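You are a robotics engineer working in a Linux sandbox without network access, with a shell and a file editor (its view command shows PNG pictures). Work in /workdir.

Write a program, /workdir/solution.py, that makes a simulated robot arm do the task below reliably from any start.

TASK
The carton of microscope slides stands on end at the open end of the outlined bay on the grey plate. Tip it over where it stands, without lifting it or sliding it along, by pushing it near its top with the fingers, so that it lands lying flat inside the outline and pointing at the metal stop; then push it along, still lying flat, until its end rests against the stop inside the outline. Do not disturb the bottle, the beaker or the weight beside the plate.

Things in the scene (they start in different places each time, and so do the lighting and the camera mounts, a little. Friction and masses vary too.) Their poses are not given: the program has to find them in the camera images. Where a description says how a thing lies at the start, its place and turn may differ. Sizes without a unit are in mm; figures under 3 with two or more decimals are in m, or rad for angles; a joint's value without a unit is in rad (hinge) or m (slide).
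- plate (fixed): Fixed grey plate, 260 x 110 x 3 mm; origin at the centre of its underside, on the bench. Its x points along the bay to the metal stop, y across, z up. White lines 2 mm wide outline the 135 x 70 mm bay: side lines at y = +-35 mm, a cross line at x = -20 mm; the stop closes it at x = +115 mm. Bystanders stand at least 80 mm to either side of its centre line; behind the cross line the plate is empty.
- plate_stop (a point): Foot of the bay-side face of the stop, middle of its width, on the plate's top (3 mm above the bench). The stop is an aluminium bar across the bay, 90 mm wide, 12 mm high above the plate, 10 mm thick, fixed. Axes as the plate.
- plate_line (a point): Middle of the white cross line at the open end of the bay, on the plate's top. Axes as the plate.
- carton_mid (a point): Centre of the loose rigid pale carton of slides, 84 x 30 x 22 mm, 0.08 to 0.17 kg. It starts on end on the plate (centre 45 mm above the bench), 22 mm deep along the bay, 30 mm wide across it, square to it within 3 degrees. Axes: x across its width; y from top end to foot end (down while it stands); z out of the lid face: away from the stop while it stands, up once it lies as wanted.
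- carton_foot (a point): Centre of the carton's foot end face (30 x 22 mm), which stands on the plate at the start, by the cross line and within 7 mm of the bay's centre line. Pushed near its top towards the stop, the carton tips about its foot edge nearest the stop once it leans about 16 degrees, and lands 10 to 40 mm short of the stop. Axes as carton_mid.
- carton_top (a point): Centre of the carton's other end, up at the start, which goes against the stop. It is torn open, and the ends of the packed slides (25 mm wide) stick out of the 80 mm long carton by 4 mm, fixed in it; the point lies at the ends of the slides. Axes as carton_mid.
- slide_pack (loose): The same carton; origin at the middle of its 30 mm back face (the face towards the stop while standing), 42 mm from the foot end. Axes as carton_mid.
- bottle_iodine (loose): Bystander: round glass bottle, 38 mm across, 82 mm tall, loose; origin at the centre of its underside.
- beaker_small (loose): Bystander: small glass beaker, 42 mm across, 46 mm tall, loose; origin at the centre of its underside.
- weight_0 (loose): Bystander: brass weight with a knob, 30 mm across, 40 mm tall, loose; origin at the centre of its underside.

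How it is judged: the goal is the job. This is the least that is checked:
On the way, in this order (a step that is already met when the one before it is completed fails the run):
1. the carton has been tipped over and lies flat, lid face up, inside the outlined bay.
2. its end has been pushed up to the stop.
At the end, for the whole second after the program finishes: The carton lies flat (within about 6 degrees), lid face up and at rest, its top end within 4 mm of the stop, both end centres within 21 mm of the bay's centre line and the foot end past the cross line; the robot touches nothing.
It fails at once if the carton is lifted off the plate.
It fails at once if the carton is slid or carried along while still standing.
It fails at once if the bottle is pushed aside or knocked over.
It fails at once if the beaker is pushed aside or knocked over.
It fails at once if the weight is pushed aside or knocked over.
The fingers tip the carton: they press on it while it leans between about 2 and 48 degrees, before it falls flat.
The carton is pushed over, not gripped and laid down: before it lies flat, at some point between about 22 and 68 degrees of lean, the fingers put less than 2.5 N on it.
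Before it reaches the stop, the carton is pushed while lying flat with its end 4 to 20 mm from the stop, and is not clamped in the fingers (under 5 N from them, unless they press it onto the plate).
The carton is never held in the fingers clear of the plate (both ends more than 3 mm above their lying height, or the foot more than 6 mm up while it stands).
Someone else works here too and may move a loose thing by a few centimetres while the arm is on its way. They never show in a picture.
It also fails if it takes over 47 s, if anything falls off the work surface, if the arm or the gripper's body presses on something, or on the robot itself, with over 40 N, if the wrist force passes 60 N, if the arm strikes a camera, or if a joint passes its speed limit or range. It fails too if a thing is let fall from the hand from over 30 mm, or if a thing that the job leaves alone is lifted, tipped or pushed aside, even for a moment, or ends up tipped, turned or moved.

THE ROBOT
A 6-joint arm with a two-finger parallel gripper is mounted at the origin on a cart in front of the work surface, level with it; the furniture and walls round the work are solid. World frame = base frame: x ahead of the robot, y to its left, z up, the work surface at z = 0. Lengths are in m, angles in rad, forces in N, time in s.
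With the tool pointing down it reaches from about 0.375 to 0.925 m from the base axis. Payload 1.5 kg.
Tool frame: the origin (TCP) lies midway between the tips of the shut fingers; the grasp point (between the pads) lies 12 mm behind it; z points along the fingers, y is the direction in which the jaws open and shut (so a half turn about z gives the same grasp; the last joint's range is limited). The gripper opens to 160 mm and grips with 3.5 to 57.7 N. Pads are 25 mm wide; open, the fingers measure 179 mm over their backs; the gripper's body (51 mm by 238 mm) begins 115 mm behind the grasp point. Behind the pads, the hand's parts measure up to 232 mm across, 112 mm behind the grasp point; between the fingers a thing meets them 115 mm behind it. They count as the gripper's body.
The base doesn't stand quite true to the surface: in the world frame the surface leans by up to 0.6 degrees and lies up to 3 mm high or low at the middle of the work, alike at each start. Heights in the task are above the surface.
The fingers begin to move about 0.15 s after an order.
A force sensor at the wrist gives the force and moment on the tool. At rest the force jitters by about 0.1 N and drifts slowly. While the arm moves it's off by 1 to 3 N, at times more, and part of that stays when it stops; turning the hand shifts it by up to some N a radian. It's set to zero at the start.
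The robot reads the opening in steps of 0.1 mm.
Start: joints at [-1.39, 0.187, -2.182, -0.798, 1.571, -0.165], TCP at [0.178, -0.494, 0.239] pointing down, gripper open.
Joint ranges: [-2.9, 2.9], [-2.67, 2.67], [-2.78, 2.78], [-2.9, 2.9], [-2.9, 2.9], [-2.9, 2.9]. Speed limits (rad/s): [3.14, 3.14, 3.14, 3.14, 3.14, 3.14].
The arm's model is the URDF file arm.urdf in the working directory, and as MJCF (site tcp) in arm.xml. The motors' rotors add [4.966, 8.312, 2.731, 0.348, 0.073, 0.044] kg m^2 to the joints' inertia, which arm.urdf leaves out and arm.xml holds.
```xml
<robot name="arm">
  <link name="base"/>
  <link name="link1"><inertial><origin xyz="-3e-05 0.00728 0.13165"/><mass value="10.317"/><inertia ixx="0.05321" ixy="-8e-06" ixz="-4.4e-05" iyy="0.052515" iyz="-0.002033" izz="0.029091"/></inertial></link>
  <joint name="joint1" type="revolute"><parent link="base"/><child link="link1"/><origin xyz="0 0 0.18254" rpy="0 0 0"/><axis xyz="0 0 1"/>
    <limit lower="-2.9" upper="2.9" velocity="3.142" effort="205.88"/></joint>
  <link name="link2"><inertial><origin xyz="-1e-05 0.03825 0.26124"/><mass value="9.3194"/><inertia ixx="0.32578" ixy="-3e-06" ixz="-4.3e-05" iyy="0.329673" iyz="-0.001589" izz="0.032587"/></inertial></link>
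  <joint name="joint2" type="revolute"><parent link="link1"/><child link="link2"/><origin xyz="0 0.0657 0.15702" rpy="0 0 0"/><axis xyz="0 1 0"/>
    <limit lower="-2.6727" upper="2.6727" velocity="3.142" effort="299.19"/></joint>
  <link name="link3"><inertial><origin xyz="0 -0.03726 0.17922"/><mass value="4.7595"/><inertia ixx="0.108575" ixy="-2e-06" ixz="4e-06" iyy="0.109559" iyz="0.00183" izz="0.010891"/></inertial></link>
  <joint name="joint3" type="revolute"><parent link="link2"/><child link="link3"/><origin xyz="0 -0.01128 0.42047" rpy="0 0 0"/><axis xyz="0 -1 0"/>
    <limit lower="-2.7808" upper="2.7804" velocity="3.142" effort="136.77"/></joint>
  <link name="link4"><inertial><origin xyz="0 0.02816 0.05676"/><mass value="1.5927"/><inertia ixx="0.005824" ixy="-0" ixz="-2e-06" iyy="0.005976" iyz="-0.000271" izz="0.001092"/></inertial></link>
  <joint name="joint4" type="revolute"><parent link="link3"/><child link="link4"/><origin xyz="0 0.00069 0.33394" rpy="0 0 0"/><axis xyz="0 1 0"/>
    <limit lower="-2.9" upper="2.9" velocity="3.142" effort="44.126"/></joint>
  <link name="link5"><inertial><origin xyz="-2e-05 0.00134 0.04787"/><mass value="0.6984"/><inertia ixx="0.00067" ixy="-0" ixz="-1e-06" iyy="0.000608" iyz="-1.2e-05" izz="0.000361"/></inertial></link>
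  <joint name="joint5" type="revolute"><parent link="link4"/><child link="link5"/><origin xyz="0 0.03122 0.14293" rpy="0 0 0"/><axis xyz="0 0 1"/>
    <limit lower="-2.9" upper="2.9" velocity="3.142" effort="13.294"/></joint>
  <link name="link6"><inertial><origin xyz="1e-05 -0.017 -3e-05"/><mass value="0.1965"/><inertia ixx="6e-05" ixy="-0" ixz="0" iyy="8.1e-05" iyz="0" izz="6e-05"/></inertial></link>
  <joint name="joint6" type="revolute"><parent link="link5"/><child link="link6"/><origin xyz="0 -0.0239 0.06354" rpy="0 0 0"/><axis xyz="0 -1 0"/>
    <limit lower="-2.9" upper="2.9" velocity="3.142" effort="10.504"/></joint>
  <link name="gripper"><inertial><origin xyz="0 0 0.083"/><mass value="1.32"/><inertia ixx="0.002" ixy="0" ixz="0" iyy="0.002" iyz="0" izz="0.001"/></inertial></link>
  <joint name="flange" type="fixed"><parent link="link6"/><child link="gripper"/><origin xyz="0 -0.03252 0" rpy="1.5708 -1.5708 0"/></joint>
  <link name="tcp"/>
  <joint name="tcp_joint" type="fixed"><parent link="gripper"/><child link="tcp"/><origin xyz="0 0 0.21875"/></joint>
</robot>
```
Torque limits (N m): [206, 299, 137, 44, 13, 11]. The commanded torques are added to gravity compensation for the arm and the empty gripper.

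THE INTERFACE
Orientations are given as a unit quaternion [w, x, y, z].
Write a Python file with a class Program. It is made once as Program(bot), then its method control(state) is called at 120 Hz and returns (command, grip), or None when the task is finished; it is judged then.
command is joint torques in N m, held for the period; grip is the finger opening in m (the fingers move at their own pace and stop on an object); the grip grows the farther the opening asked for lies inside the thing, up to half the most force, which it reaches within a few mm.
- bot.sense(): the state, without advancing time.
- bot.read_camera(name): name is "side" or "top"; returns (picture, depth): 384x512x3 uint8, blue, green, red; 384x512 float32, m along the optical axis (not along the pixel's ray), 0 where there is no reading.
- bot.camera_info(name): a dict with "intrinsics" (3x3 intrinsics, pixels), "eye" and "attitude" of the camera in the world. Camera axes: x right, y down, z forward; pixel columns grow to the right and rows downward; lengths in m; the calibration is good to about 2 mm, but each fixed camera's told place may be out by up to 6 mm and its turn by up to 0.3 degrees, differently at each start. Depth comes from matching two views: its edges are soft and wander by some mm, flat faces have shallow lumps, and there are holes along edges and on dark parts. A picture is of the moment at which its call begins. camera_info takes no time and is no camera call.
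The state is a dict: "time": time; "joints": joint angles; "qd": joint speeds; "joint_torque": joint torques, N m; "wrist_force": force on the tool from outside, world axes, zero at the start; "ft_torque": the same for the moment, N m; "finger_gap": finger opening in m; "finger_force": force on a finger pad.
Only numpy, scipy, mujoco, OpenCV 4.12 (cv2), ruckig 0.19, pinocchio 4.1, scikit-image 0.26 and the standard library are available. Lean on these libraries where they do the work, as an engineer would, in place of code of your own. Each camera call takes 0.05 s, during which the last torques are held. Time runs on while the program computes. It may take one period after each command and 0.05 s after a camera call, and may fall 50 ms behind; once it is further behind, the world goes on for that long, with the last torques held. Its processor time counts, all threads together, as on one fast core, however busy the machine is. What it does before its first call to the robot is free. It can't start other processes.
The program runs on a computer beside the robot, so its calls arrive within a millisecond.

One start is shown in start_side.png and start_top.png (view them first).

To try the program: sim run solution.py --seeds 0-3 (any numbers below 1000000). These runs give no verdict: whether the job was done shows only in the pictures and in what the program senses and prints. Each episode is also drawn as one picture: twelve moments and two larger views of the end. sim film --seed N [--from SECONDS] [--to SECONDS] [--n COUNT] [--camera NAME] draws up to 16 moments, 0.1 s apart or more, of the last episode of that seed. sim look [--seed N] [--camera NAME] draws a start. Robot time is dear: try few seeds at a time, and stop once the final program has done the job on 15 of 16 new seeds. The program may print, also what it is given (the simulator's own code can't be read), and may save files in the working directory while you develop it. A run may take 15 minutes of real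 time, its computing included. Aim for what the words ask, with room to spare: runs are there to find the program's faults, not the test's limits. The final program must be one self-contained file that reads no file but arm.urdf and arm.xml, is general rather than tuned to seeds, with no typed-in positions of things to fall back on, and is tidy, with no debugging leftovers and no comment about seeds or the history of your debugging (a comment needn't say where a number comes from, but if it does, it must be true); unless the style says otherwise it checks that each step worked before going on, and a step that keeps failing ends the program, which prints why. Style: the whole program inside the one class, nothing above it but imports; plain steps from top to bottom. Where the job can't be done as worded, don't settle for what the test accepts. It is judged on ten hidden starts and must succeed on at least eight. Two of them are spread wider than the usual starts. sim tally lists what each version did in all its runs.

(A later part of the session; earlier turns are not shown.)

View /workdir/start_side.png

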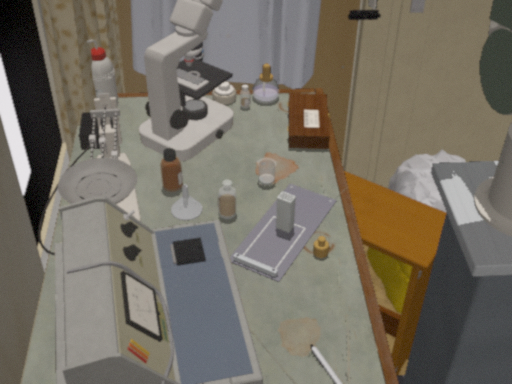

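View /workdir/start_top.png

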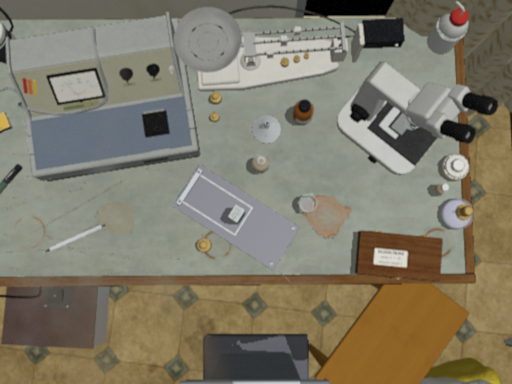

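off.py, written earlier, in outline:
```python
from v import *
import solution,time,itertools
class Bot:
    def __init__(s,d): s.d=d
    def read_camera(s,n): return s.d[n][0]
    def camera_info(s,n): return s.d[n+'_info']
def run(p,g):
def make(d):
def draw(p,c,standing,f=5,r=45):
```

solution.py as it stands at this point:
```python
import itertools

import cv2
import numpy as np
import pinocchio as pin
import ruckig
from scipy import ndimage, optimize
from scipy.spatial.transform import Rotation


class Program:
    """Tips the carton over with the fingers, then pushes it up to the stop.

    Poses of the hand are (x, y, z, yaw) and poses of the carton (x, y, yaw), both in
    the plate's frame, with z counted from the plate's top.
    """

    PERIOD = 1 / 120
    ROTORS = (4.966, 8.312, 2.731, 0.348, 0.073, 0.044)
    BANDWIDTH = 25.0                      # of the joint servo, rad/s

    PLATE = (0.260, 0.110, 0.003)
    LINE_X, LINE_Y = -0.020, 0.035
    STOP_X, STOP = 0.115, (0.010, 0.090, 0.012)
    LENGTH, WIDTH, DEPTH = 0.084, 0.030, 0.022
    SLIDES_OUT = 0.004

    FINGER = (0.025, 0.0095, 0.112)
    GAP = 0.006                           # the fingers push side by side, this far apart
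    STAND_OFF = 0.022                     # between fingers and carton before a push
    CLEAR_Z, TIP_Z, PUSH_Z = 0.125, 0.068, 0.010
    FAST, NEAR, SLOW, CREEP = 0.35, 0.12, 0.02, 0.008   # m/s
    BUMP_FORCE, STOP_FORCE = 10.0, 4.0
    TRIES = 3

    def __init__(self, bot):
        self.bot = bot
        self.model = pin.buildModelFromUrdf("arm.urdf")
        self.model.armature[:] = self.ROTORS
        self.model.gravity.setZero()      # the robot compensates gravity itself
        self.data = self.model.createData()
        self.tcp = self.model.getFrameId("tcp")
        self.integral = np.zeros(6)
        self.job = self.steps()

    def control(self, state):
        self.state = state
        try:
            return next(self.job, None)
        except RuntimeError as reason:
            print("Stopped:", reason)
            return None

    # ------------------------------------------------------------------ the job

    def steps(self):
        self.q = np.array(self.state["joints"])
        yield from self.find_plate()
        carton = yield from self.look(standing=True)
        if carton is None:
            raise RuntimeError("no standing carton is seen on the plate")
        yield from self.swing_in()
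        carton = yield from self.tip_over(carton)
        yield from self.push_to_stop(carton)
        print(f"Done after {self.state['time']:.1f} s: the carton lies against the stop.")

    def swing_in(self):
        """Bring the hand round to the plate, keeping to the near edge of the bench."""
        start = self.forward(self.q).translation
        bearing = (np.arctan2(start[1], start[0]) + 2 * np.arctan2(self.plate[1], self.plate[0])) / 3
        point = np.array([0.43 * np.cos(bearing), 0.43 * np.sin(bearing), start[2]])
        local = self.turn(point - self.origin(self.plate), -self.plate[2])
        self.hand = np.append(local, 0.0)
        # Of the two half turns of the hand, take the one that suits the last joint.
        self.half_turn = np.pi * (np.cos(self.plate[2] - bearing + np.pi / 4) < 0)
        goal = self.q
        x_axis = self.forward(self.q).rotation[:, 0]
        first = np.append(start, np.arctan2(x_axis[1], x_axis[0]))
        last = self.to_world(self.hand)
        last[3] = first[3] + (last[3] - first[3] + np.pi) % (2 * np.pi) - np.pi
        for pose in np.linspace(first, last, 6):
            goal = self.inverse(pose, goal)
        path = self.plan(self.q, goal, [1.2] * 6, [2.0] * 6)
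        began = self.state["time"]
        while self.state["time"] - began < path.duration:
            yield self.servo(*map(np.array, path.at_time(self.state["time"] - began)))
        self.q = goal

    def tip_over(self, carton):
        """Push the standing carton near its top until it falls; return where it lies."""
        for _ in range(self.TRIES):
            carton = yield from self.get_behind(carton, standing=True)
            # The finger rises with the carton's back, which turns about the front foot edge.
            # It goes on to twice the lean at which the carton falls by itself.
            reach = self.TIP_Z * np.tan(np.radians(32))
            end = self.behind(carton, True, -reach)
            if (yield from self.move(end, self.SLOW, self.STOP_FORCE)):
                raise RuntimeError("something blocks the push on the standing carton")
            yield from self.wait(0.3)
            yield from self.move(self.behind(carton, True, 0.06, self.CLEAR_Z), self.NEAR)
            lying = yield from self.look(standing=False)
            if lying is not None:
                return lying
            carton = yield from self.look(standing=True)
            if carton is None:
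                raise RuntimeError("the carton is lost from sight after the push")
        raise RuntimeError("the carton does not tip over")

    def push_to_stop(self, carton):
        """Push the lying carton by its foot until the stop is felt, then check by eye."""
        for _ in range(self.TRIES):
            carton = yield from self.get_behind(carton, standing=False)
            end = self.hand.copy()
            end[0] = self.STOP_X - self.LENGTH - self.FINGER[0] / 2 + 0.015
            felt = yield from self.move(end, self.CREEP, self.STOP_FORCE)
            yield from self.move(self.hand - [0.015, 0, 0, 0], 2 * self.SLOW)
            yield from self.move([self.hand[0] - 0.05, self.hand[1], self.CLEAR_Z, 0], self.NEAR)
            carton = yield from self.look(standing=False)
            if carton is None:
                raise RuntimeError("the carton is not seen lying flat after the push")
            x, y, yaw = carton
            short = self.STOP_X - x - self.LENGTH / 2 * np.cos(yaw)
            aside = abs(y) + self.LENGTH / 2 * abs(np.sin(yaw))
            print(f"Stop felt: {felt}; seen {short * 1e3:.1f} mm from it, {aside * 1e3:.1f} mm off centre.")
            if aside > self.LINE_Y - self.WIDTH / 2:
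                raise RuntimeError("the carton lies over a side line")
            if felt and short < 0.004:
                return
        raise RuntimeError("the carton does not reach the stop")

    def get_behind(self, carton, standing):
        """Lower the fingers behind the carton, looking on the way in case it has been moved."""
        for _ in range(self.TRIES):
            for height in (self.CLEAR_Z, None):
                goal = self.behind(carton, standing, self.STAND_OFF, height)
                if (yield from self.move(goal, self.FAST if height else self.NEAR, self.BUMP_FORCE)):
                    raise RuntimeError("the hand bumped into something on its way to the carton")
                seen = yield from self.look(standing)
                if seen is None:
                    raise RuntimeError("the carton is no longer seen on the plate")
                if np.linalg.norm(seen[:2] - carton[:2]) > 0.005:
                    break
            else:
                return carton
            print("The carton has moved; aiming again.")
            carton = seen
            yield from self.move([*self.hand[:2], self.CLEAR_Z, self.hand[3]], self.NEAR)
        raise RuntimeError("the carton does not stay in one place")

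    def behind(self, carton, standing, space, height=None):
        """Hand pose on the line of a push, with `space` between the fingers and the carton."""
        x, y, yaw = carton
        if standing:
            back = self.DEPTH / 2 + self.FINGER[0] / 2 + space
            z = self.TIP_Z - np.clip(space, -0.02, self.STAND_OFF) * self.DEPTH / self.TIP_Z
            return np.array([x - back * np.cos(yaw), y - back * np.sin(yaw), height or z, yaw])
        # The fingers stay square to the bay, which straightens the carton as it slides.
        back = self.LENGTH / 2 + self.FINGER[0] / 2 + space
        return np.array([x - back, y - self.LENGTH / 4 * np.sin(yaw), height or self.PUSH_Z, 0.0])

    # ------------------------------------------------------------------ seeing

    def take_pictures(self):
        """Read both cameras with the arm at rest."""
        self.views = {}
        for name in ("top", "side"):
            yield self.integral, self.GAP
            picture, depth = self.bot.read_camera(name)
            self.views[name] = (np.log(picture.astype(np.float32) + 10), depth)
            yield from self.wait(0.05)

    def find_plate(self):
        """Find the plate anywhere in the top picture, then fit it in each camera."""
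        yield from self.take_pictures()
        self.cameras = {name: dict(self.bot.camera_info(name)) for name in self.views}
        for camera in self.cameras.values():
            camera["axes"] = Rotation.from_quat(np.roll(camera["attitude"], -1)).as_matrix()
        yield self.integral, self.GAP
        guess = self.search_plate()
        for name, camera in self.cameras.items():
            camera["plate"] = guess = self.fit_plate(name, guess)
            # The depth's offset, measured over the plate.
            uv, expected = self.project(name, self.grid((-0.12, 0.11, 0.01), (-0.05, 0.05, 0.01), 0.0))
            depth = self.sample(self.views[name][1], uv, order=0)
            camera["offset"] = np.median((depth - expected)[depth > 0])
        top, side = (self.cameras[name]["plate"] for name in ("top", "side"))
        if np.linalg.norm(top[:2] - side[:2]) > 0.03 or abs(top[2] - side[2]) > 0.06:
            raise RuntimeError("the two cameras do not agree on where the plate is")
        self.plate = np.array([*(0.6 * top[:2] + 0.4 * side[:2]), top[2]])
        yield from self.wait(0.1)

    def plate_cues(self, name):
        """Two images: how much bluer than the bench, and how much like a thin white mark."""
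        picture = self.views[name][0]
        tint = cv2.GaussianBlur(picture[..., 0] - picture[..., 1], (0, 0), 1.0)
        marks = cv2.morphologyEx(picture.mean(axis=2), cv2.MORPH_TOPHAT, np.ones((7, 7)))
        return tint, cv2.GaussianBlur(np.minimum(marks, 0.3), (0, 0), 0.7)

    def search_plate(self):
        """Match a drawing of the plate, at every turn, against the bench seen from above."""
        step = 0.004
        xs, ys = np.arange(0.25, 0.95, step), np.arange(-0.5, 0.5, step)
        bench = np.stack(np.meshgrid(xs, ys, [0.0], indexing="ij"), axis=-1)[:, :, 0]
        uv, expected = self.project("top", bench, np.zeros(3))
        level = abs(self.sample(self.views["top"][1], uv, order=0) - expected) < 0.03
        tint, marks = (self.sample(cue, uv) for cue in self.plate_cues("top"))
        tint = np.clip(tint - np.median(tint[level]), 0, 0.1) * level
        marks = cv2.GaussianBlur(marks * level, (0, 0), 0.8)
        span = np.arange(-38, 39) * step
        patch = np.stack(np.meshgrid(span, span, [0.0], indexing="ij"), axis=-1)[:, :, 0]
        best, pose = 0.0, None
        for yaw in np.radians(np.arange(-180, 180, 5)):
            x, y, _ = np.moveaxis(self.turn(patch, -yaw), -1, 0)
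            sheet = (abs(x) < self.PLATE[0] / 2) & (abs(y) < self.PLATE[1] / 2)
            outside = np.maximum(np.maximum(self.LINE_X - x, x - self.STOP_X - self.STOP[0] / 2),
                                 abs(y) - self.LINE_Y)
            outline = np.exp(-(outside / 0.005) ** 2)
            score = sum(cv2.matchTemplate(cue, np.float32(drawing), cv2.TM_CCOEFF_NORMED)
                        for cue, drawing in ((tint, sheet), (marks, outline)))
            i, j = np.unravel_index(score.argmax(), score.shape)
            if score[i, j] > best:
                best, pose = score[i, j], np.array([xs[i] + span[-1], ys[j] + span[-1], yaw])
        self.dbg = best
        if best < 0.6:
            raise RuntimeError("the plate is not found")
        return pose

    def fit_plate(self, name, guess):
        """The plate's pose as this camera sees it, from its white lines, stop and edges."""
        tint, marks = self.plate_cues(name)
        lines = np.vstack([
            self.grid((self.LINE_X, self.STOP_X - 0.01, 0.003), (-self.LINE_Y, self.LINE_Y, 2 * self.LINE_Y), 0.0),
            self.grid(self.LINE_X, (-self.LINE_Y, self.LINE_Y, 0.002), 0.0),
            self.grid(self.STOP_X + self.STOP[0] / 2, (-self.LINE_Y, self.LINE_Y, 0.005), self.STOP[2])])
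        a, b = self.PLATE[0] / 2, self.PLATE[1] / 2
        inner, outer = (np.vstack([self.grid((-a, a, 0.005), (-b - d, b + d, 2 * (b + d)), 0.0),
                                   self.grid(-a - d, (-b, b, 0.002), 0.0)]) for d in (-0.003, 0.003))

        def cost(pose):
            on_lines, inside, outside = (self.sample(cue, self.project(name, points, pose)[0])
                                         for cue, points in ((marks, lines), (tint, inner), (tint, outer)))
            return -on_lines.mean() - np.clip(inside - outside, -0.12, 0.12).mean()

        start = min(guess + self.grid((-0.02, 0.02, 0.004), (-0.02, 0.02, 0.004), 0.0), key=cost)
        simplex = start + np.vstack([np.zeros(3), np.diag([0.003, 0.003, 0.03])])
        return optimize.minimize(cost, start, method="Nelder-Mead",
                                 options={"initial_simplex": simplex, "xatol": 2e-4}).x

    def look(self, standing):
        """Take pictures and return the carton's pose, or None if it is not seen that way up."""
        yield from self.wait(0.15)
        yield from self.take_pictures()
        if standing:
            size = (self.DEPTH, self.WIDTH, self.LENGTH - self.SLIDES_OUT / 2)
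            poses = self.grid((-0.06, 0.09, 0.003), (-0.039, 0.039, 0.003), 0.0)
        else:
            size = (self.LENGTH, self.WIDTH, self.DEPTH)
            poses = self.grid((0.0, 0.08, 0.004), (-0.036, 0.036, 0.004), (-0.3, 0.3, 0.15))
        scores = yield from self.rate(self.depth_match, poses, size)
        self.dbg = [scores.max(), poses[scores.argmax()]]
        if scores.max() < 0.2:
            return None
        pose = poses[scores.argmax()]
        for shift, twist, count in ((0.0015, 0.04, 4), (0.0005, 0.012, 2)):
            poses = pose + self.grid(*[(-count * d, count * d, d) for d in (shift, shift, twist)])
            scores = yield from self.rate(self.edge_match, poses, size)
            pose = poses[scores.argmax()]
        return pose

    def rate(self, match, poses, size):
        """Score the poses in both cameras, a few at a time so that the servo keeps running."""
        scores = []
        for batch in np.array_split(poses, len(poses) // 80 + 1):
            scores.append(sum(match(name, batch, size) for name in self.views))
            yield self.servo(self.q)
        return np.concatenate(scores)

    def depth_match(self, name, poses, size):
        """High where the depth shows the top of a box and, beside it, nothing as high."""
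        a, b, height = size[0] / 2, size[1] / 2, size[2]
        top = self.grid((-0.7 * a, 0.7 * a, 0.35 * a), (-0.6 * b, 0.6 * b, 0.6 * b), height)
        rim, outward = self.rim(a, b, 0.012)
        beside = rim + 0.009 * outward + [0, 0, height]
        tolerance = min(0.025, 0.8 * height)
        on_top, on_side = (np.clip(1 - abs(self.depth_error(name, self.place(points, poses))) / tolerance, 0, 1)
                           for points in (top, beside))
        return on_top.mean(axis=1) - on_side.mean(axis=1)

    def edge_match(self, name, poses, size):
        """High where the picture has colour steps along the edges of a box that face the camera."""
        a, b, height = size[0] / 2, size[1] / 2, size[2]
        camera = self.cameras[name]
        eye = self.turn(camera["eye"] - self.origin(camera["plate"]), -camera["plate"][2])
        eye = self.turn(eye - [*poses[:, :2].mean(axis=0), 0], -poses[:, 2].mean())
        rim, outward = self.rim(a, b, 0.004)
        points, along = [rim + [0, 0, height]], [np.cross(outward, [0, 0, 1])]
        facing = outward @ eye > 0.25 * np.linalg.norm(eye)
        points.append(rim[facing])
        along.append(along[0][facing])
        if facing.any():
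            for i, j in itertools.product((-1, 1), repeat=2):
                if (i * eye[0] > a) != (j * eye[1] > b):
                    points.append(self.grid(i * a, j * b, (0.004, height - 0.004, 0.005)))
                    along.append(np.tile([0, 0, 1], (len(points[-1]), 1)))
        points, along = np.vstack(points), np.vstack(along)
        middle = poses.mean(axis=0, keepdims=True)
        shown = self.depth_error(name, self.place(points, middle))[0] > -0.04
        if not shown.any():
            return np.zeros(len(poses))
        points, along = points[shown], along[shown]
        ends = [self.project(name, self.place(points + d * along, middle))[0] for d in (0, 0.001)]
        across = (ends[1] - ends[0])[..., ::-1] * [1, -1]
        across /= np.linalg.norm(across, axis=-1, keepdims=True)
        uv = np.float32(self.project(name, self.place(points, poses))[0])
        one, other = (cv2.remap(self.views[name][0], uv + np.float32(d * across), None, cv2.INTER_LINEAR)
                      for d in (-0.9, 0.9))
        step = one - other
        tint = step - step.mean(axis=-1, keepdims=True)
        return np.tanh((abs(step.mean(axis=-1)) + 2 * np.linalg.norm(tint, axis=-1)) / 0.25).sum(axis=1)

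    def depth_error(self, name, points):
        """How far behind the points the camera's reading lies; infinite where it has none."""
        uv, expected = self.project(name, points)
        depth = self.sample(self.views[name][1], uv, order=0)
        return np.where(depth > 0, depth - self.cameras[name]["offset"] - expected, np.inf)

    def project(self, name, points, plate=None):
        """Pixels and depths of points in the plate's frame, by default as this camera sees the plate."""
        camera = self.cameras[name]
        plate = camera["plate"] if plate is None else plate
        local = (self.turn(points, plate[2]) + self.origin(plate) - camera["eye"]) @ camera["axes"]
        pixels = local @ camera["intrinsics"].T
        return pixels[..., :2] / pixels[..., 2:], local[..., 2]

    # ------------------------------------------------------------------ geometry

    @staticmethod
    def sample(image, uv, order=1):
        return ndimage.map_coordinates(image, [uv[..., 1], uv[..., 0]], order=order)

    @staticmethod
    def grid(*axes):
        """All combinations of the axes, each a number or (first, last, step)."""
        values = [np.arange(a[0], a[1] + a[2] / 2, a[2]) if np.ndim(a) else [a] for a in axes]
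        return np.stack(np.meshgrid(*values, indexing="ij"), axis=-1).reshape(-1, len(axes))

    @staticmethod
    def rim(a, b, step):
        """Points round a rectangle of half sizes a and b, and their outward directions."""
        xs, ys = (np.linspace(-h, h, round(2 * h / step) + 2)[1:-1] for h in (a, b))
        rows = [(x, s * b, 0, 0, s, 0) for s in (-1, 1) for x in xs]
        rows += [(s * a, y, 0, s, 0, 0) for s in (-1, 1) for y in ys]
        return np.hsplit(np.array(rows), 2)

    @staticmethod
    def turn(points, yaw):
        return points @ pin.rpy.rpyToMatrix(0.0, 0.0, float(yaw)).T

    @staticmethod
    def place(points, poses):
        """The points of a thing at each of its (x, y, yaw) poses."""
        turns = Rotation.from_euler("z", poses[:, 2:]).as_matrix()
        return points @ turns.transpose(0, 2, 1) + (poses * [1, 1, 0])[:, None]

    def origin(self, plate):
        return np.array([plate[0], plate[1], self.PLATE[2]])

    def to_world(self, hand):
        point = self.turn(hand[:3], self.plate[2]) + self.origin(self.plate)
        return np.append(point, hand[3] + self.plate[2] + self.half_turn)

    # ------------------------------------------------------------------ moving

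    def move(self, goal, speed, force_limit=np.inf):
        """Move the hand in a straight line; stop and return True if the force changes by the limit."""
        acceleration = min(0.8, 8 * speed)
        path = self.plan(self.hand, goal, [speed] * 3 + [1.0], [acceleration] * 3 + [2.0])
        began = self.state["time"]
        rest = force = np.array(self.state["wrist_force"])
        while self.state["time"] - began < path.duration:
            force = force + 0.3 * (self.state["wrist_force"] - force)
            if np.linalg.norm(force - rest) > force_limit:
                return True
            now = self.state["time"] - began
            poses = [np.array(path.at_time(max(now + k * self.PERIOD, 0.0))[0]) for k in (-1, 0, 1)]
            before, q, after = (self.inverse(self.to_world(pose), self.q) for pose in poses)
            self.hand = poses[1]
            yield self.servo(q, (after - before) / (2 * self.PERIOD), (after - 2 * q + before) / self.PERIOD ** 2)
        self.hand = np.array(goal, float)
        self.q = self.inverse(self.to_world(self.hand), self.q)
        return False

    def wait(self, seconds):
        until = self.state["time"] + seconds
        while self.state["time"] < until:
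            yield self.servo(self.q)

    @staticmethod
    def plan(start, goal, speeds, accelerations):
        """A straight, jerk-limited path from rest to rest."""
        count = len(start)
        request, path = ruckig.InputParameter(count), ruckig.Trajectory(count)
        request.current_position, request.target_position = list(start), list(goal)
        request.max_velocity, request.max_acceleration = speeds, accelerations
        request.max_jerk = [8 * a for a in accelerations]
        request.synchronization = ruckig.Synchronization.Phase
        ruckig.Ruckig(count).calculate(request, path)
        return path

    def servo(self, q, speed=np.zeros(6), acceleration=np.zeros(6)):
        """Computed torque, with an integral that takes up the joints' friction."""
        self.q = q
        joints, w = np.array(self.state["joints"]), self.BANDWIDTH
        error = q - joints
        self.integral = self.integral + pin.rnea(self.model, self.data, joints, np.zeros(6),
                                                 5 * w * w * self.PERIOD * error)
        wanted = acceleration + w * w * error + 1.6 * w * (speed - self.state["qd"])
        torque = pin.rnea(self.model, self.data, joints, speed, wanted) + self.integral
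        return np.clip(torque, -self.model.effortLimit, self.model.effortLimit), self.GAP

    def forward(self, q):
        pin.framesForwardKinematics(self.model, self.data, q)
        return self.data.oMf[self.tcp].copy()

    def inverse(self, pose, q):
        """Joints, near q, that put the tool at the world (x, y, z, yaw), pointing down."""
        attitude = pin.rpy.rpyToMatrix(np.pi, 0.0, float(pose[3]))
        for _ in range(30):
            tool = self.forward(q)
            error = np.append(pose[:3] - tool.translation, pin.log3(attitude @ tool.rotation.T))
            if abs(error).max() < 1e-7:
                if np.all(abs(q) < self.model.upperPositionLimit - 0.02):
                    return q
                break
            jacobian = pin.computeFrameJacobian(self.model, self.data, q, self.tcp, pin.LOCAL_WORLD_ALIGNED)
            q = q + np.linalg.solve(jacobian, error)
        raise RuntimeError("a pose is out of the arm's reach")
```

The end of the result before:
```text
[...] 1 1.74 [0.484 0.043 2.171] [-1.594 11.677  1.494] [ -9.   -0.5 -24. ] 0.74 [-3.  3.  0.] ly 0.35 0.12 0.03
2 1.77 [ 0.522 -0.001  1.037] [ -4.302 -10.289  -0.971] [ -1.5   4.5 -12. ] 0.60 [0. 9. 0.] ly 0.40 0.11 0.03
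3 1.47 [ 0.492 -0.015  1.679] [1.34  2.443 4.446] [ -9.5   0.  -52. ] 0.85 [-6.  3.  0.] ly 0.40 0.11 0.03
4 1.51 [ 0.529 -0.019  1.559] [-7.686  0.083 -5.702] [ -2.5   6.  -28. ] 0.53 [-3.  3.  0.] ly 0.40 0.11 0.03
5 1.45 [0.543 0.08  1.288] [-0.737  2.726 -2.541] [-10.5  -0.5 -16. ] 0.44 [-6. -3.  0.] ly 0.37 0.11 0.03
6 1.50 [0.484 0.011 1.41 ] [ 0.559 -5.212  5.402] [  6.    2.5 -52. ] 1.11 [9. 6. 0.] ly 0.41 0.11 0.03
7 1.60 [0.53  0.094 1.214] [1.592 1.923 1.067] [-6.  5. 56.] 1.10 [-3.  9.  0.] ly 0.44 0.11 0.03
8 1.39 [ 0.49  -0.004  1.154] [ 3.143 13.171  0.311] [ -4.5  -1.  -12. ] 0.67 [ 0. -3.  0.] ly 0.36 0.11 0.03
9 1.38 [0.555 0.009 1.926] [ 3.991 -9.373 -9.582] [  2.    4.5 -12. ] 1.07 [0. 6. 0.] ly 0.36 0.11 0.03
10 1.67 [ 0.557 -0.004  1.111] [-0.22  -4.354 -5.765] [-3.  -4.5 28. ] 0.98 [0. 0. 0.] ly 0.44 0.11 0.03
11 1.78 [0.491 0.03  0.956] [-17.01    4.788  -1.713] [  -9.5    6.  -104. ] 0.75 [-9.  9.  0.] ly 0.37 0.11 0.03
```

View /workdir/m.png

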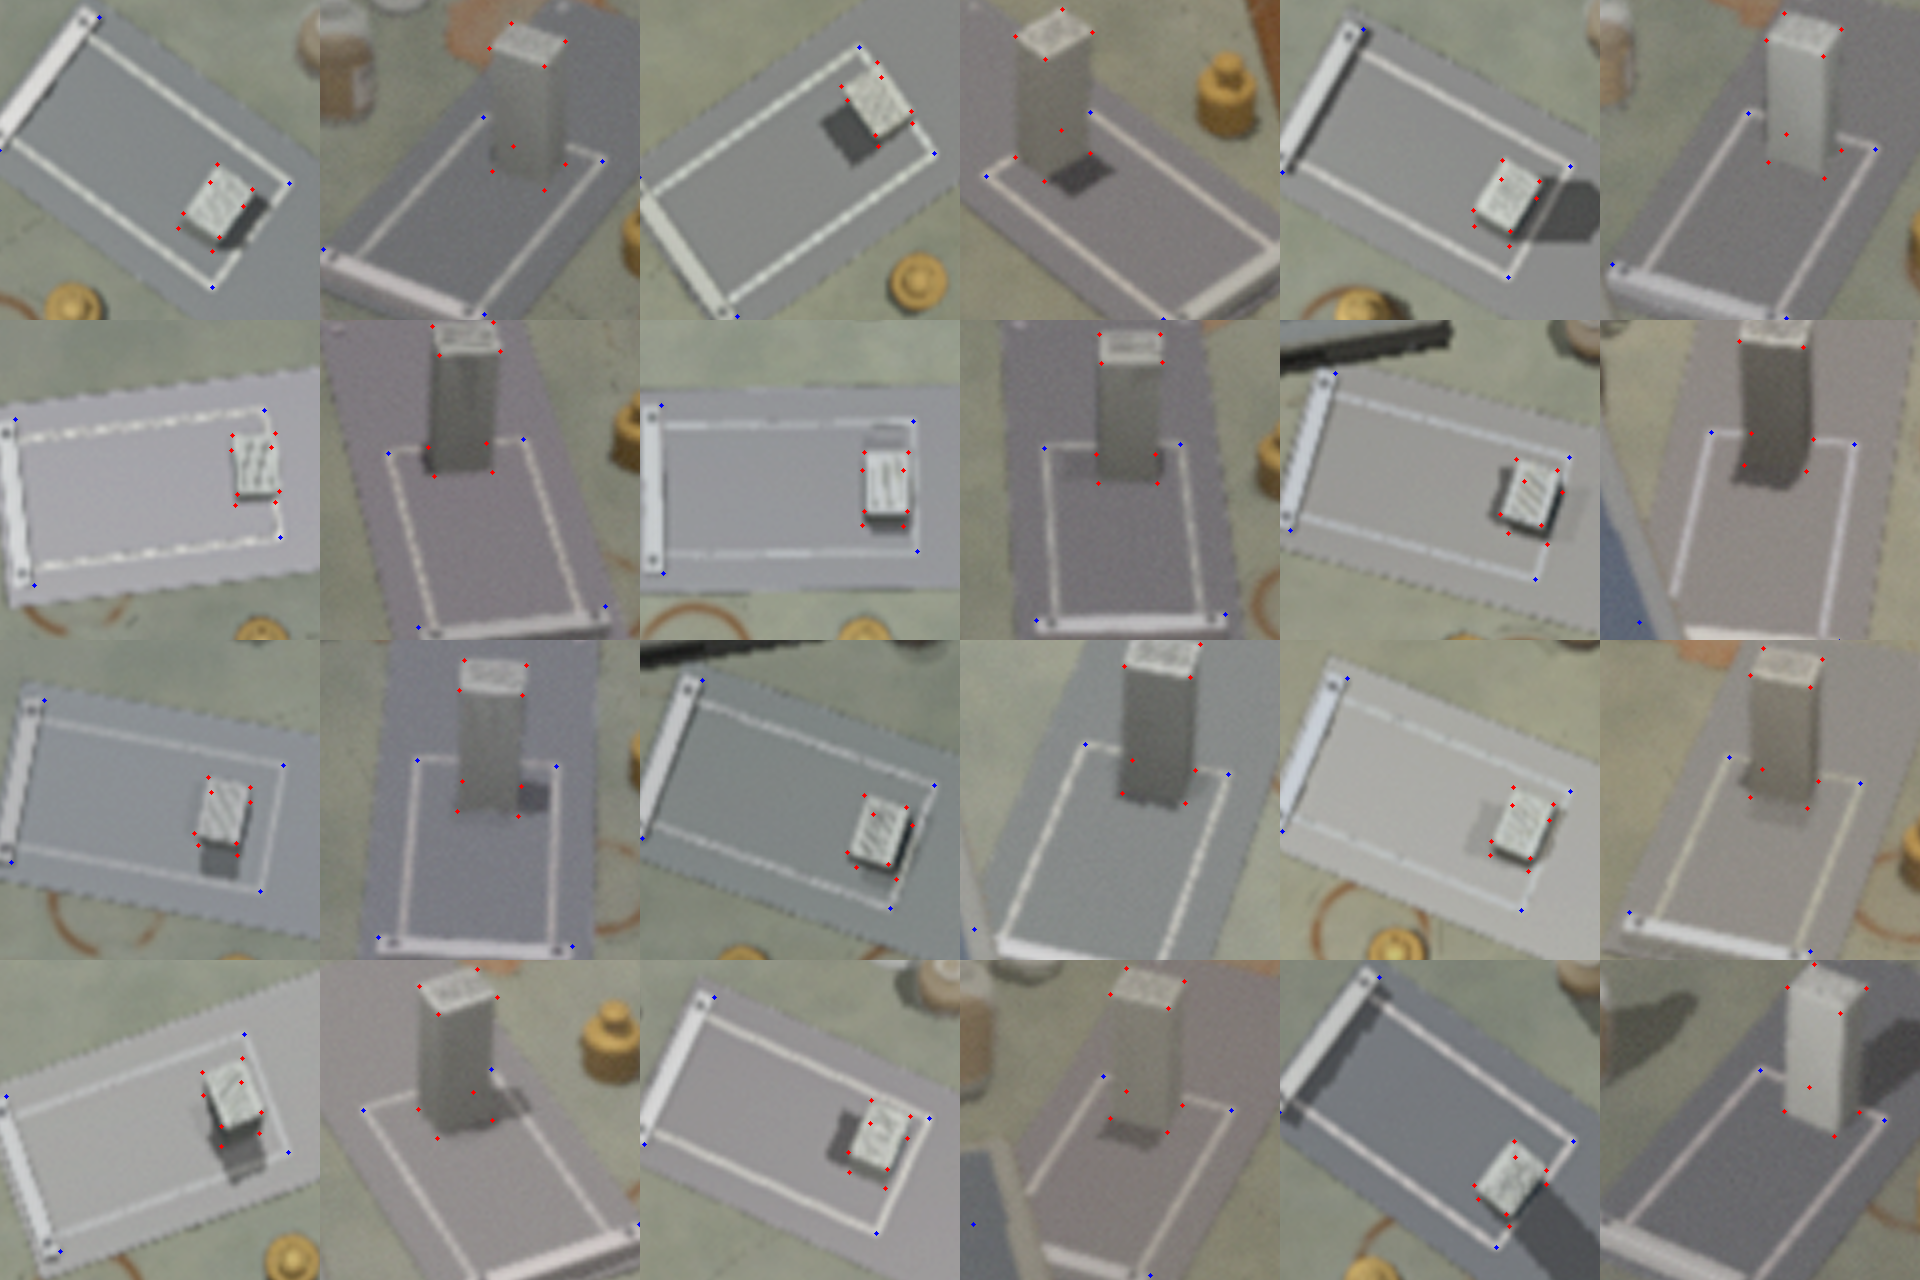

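```bash
cd /workdir; python - <<'E'
s=open('solution.py').read()
s=s.replace("""            lying = yield from self.look(standing=False)
            if lying is not None:
                return lying
            carton = yield from self.look(standing=True)
            if carton is None:
                raise RuntimeError("the carton is lost from sight after the push")
""","""            carton = yield from self.look(standing=True)
            if carton is None:
                carton = yield from self.look(standing=False)
                if carton is None:
                    raise RuntimeError("the carton is not seen lying flat after the push")
                return carton
""")
s=s.replace("""        if standing:
            back = self.DEPTH""","""        if standing:
            yaw = np.clip(yaw / 2, -0.03, 0.03)   # it stands nearly square, and its turn is hard to see
            back = self.DEPTH""")
open('solution.py','w').write(s)
E
cat > mkdbg.sh <<'X'
sed 's/^class Program:/class Base:/' solution.py > dbg.py
cat >> dbg.py <<'E'

import pickle,os
np.set_printoptions(precision=1,suppress=True,linewidth=200)
class Program(Base):
    def __init__(s,bot):
        super().__init__(bot); s.rec=[]; s.log=[]
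    def look(s,standing):
        r=yield from super().look(standing)
        h=getattr(s,'hand',None)
        print('%.1f'%s.state['time'],'look',standing,None if r is None else r*1e3,'hand',None if h is None else h*1e3,getattr(s,'dbg',[0])[0])
        s.rec.append(dict(t=s.state['time'],standing=standing,r=r,hand=h,q=s.state['joints'],plate=s.plate.copy(),cameras=pickle.loads(pickle.dumps(s.cameras)),views={n:(np.uint8(np.round(np.exp(v[0])-10)),v[1]) for n,v in s.views.items()}))
        return r
    def move(s,*a,**k):
        r=yield from super().move(*a,**k)
        if r: print('%.1f'%s.state['time'],'felt at',s.hand*1e3)
        return r
    def control(s,st):
        r=super().control(st)
        s.log.append(np.r_[st['time'],getattr(s,'hand',np.zeros(4)),st['wrist_force'],s.forward(s.q).translation-s.forward(st['joints']).translation,st['finger_force'],st['finger_gap']])
        if r is None:
            os.makedirs('/workdir/runs',exist_ok=True);k=len(os.listdir('/workdir/runs'));print('rec',k,s.plate*1e3)
            pickle.dump((np.array(s.log),s.rec),open('/workdir/runs/%d.pkl'%k,'wb'))
        return r
E
X
sh mkdbg.sh; sim run dbg.py --seeds 0-1
```

```text
seed 0: ran (23.56 s, 0.12 s of it while the program computed)
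  peaks (forces smoothed over 0.04 s; joint_speed as a share of its limit): {'wrist_N': 4.0, 'joint_speed': 0.38}
  printed:
    0.8 look True [ 3.  5. 28.] hand None 0.8642790384271811
    4.5 look True [ 3.5  5.5 40. ] hand [-42.5   4.4 125.   14. ] 0.5874012641290582
    5.9 look True [ 3.5  5.5 40. ] hand [-42.5   4.4  60.9  14. ] 0.949332127377903
    11.2 look True None hand [-80.5   3.8 125.   14. ] 0.0
    11.8 look False [54.5  5.5 24. ] hand [-80.5   3.8 125.   14. ] 1.520264940110276
    13.1 look False [57.   5.5 10. ] hand [-22.   5. 125.   0.] 1.3756241898389008
    14.9 look False [55.   5.5 18. ] hand [-22.   5.  10.   0.] 1.49067515965517
    19.8 felt at [16.  5. 10.  0.]
    22.3 look False [72.5  4.5  0. ] hand [-49.   5. 125.   0.] 1.3668277341970319
    Stop felt: True; seen 0.5 mm from it, 4.5 mm off centre.
    Done after 22.3 s: the carton lies against the stop.
    rec 1 [517.5 -39.9 936.3]
seed 1: ran (11.83 s, 0.11 s of it while the program computed)
  peaks (forces smoothed over 0.04 s; joint_speed as a share of its limit): {'wrist_N': 1.91, 'joint_speed': 0.37}
  printed:
    0.8 look True [-9.  -0.5 52. ] hand None 0.6577610502673165
    3.8 look True [-7. -2. 96.] hand [-54.5  -1.7 125.   26. ] 0.46033495243797884
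    5.2 look True [-58.   1. 184.] hand [-54.5  -1.7  60.9  26. ] 0.5584809005086832
    The carton has moved; aiming again.
    7.2 look True [ -9.5  -0.5 -16. ] hand [-103.5   -0.4  125.    30. ] 0.44500847025714496
    The carton has moved; aiming again.
    8.4 look True [ -7.   -2.5 -56. ] hand [-55.   -0.1 125.   -8. ] 0.5905834207595857
    9.7 look True [-51.    1.5 184. ] hand [-55.   -0.1  60.9  -8. ] 0.6088922401744042
    The carton has moved; aiming again.
    Stopped: the carton does not stay in one place
    rec 0 [ 483.9   42.6 2171.1]
seed 0 drawn, picture: /workdir/pics/film_15_0.png
seed 1 drawn, picture: /workdir/pics/film_15_1.png
2 run
```

View /workdir/pics/film_15_0.png

```bash
cd /workdir; cat > rv.py <<'E'
from off import *
import sys
def restore(r):
    p=solution.Program(None);p.state={'time':0,'joints':r['q'],'qd':np.zeros(6)};p.q=r['q']
    p.cameras=pickle.loads(pickle.dumps(r['cameras']));p.plate=r['plate'].copy();p.hand=r['hand']
    p.views={n:(np.log(v[0].astype('f4')+10),v[1]) for n,v in r['views'].items()}
    p.take_pictures=lambda:iter(())
    return p
if __name__=='__main__':
    T=[]
    for k in sys.argv[1:]:
        L,rec=pickle.load(open('runs/%s.pkl'%k,'rb'))
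        for r in rec: T.append(draw(restore(r),r['r'],r['standing'],3,53))
    while len(T)%3:T.append(T[0]*0)
    cv2.imwrite('m.png',np.vstack([np.hstack(T[i:i+3]) for i in range(0,len(T),3)]))
E
python rv.py 0 1
```

View /workdir/m.png

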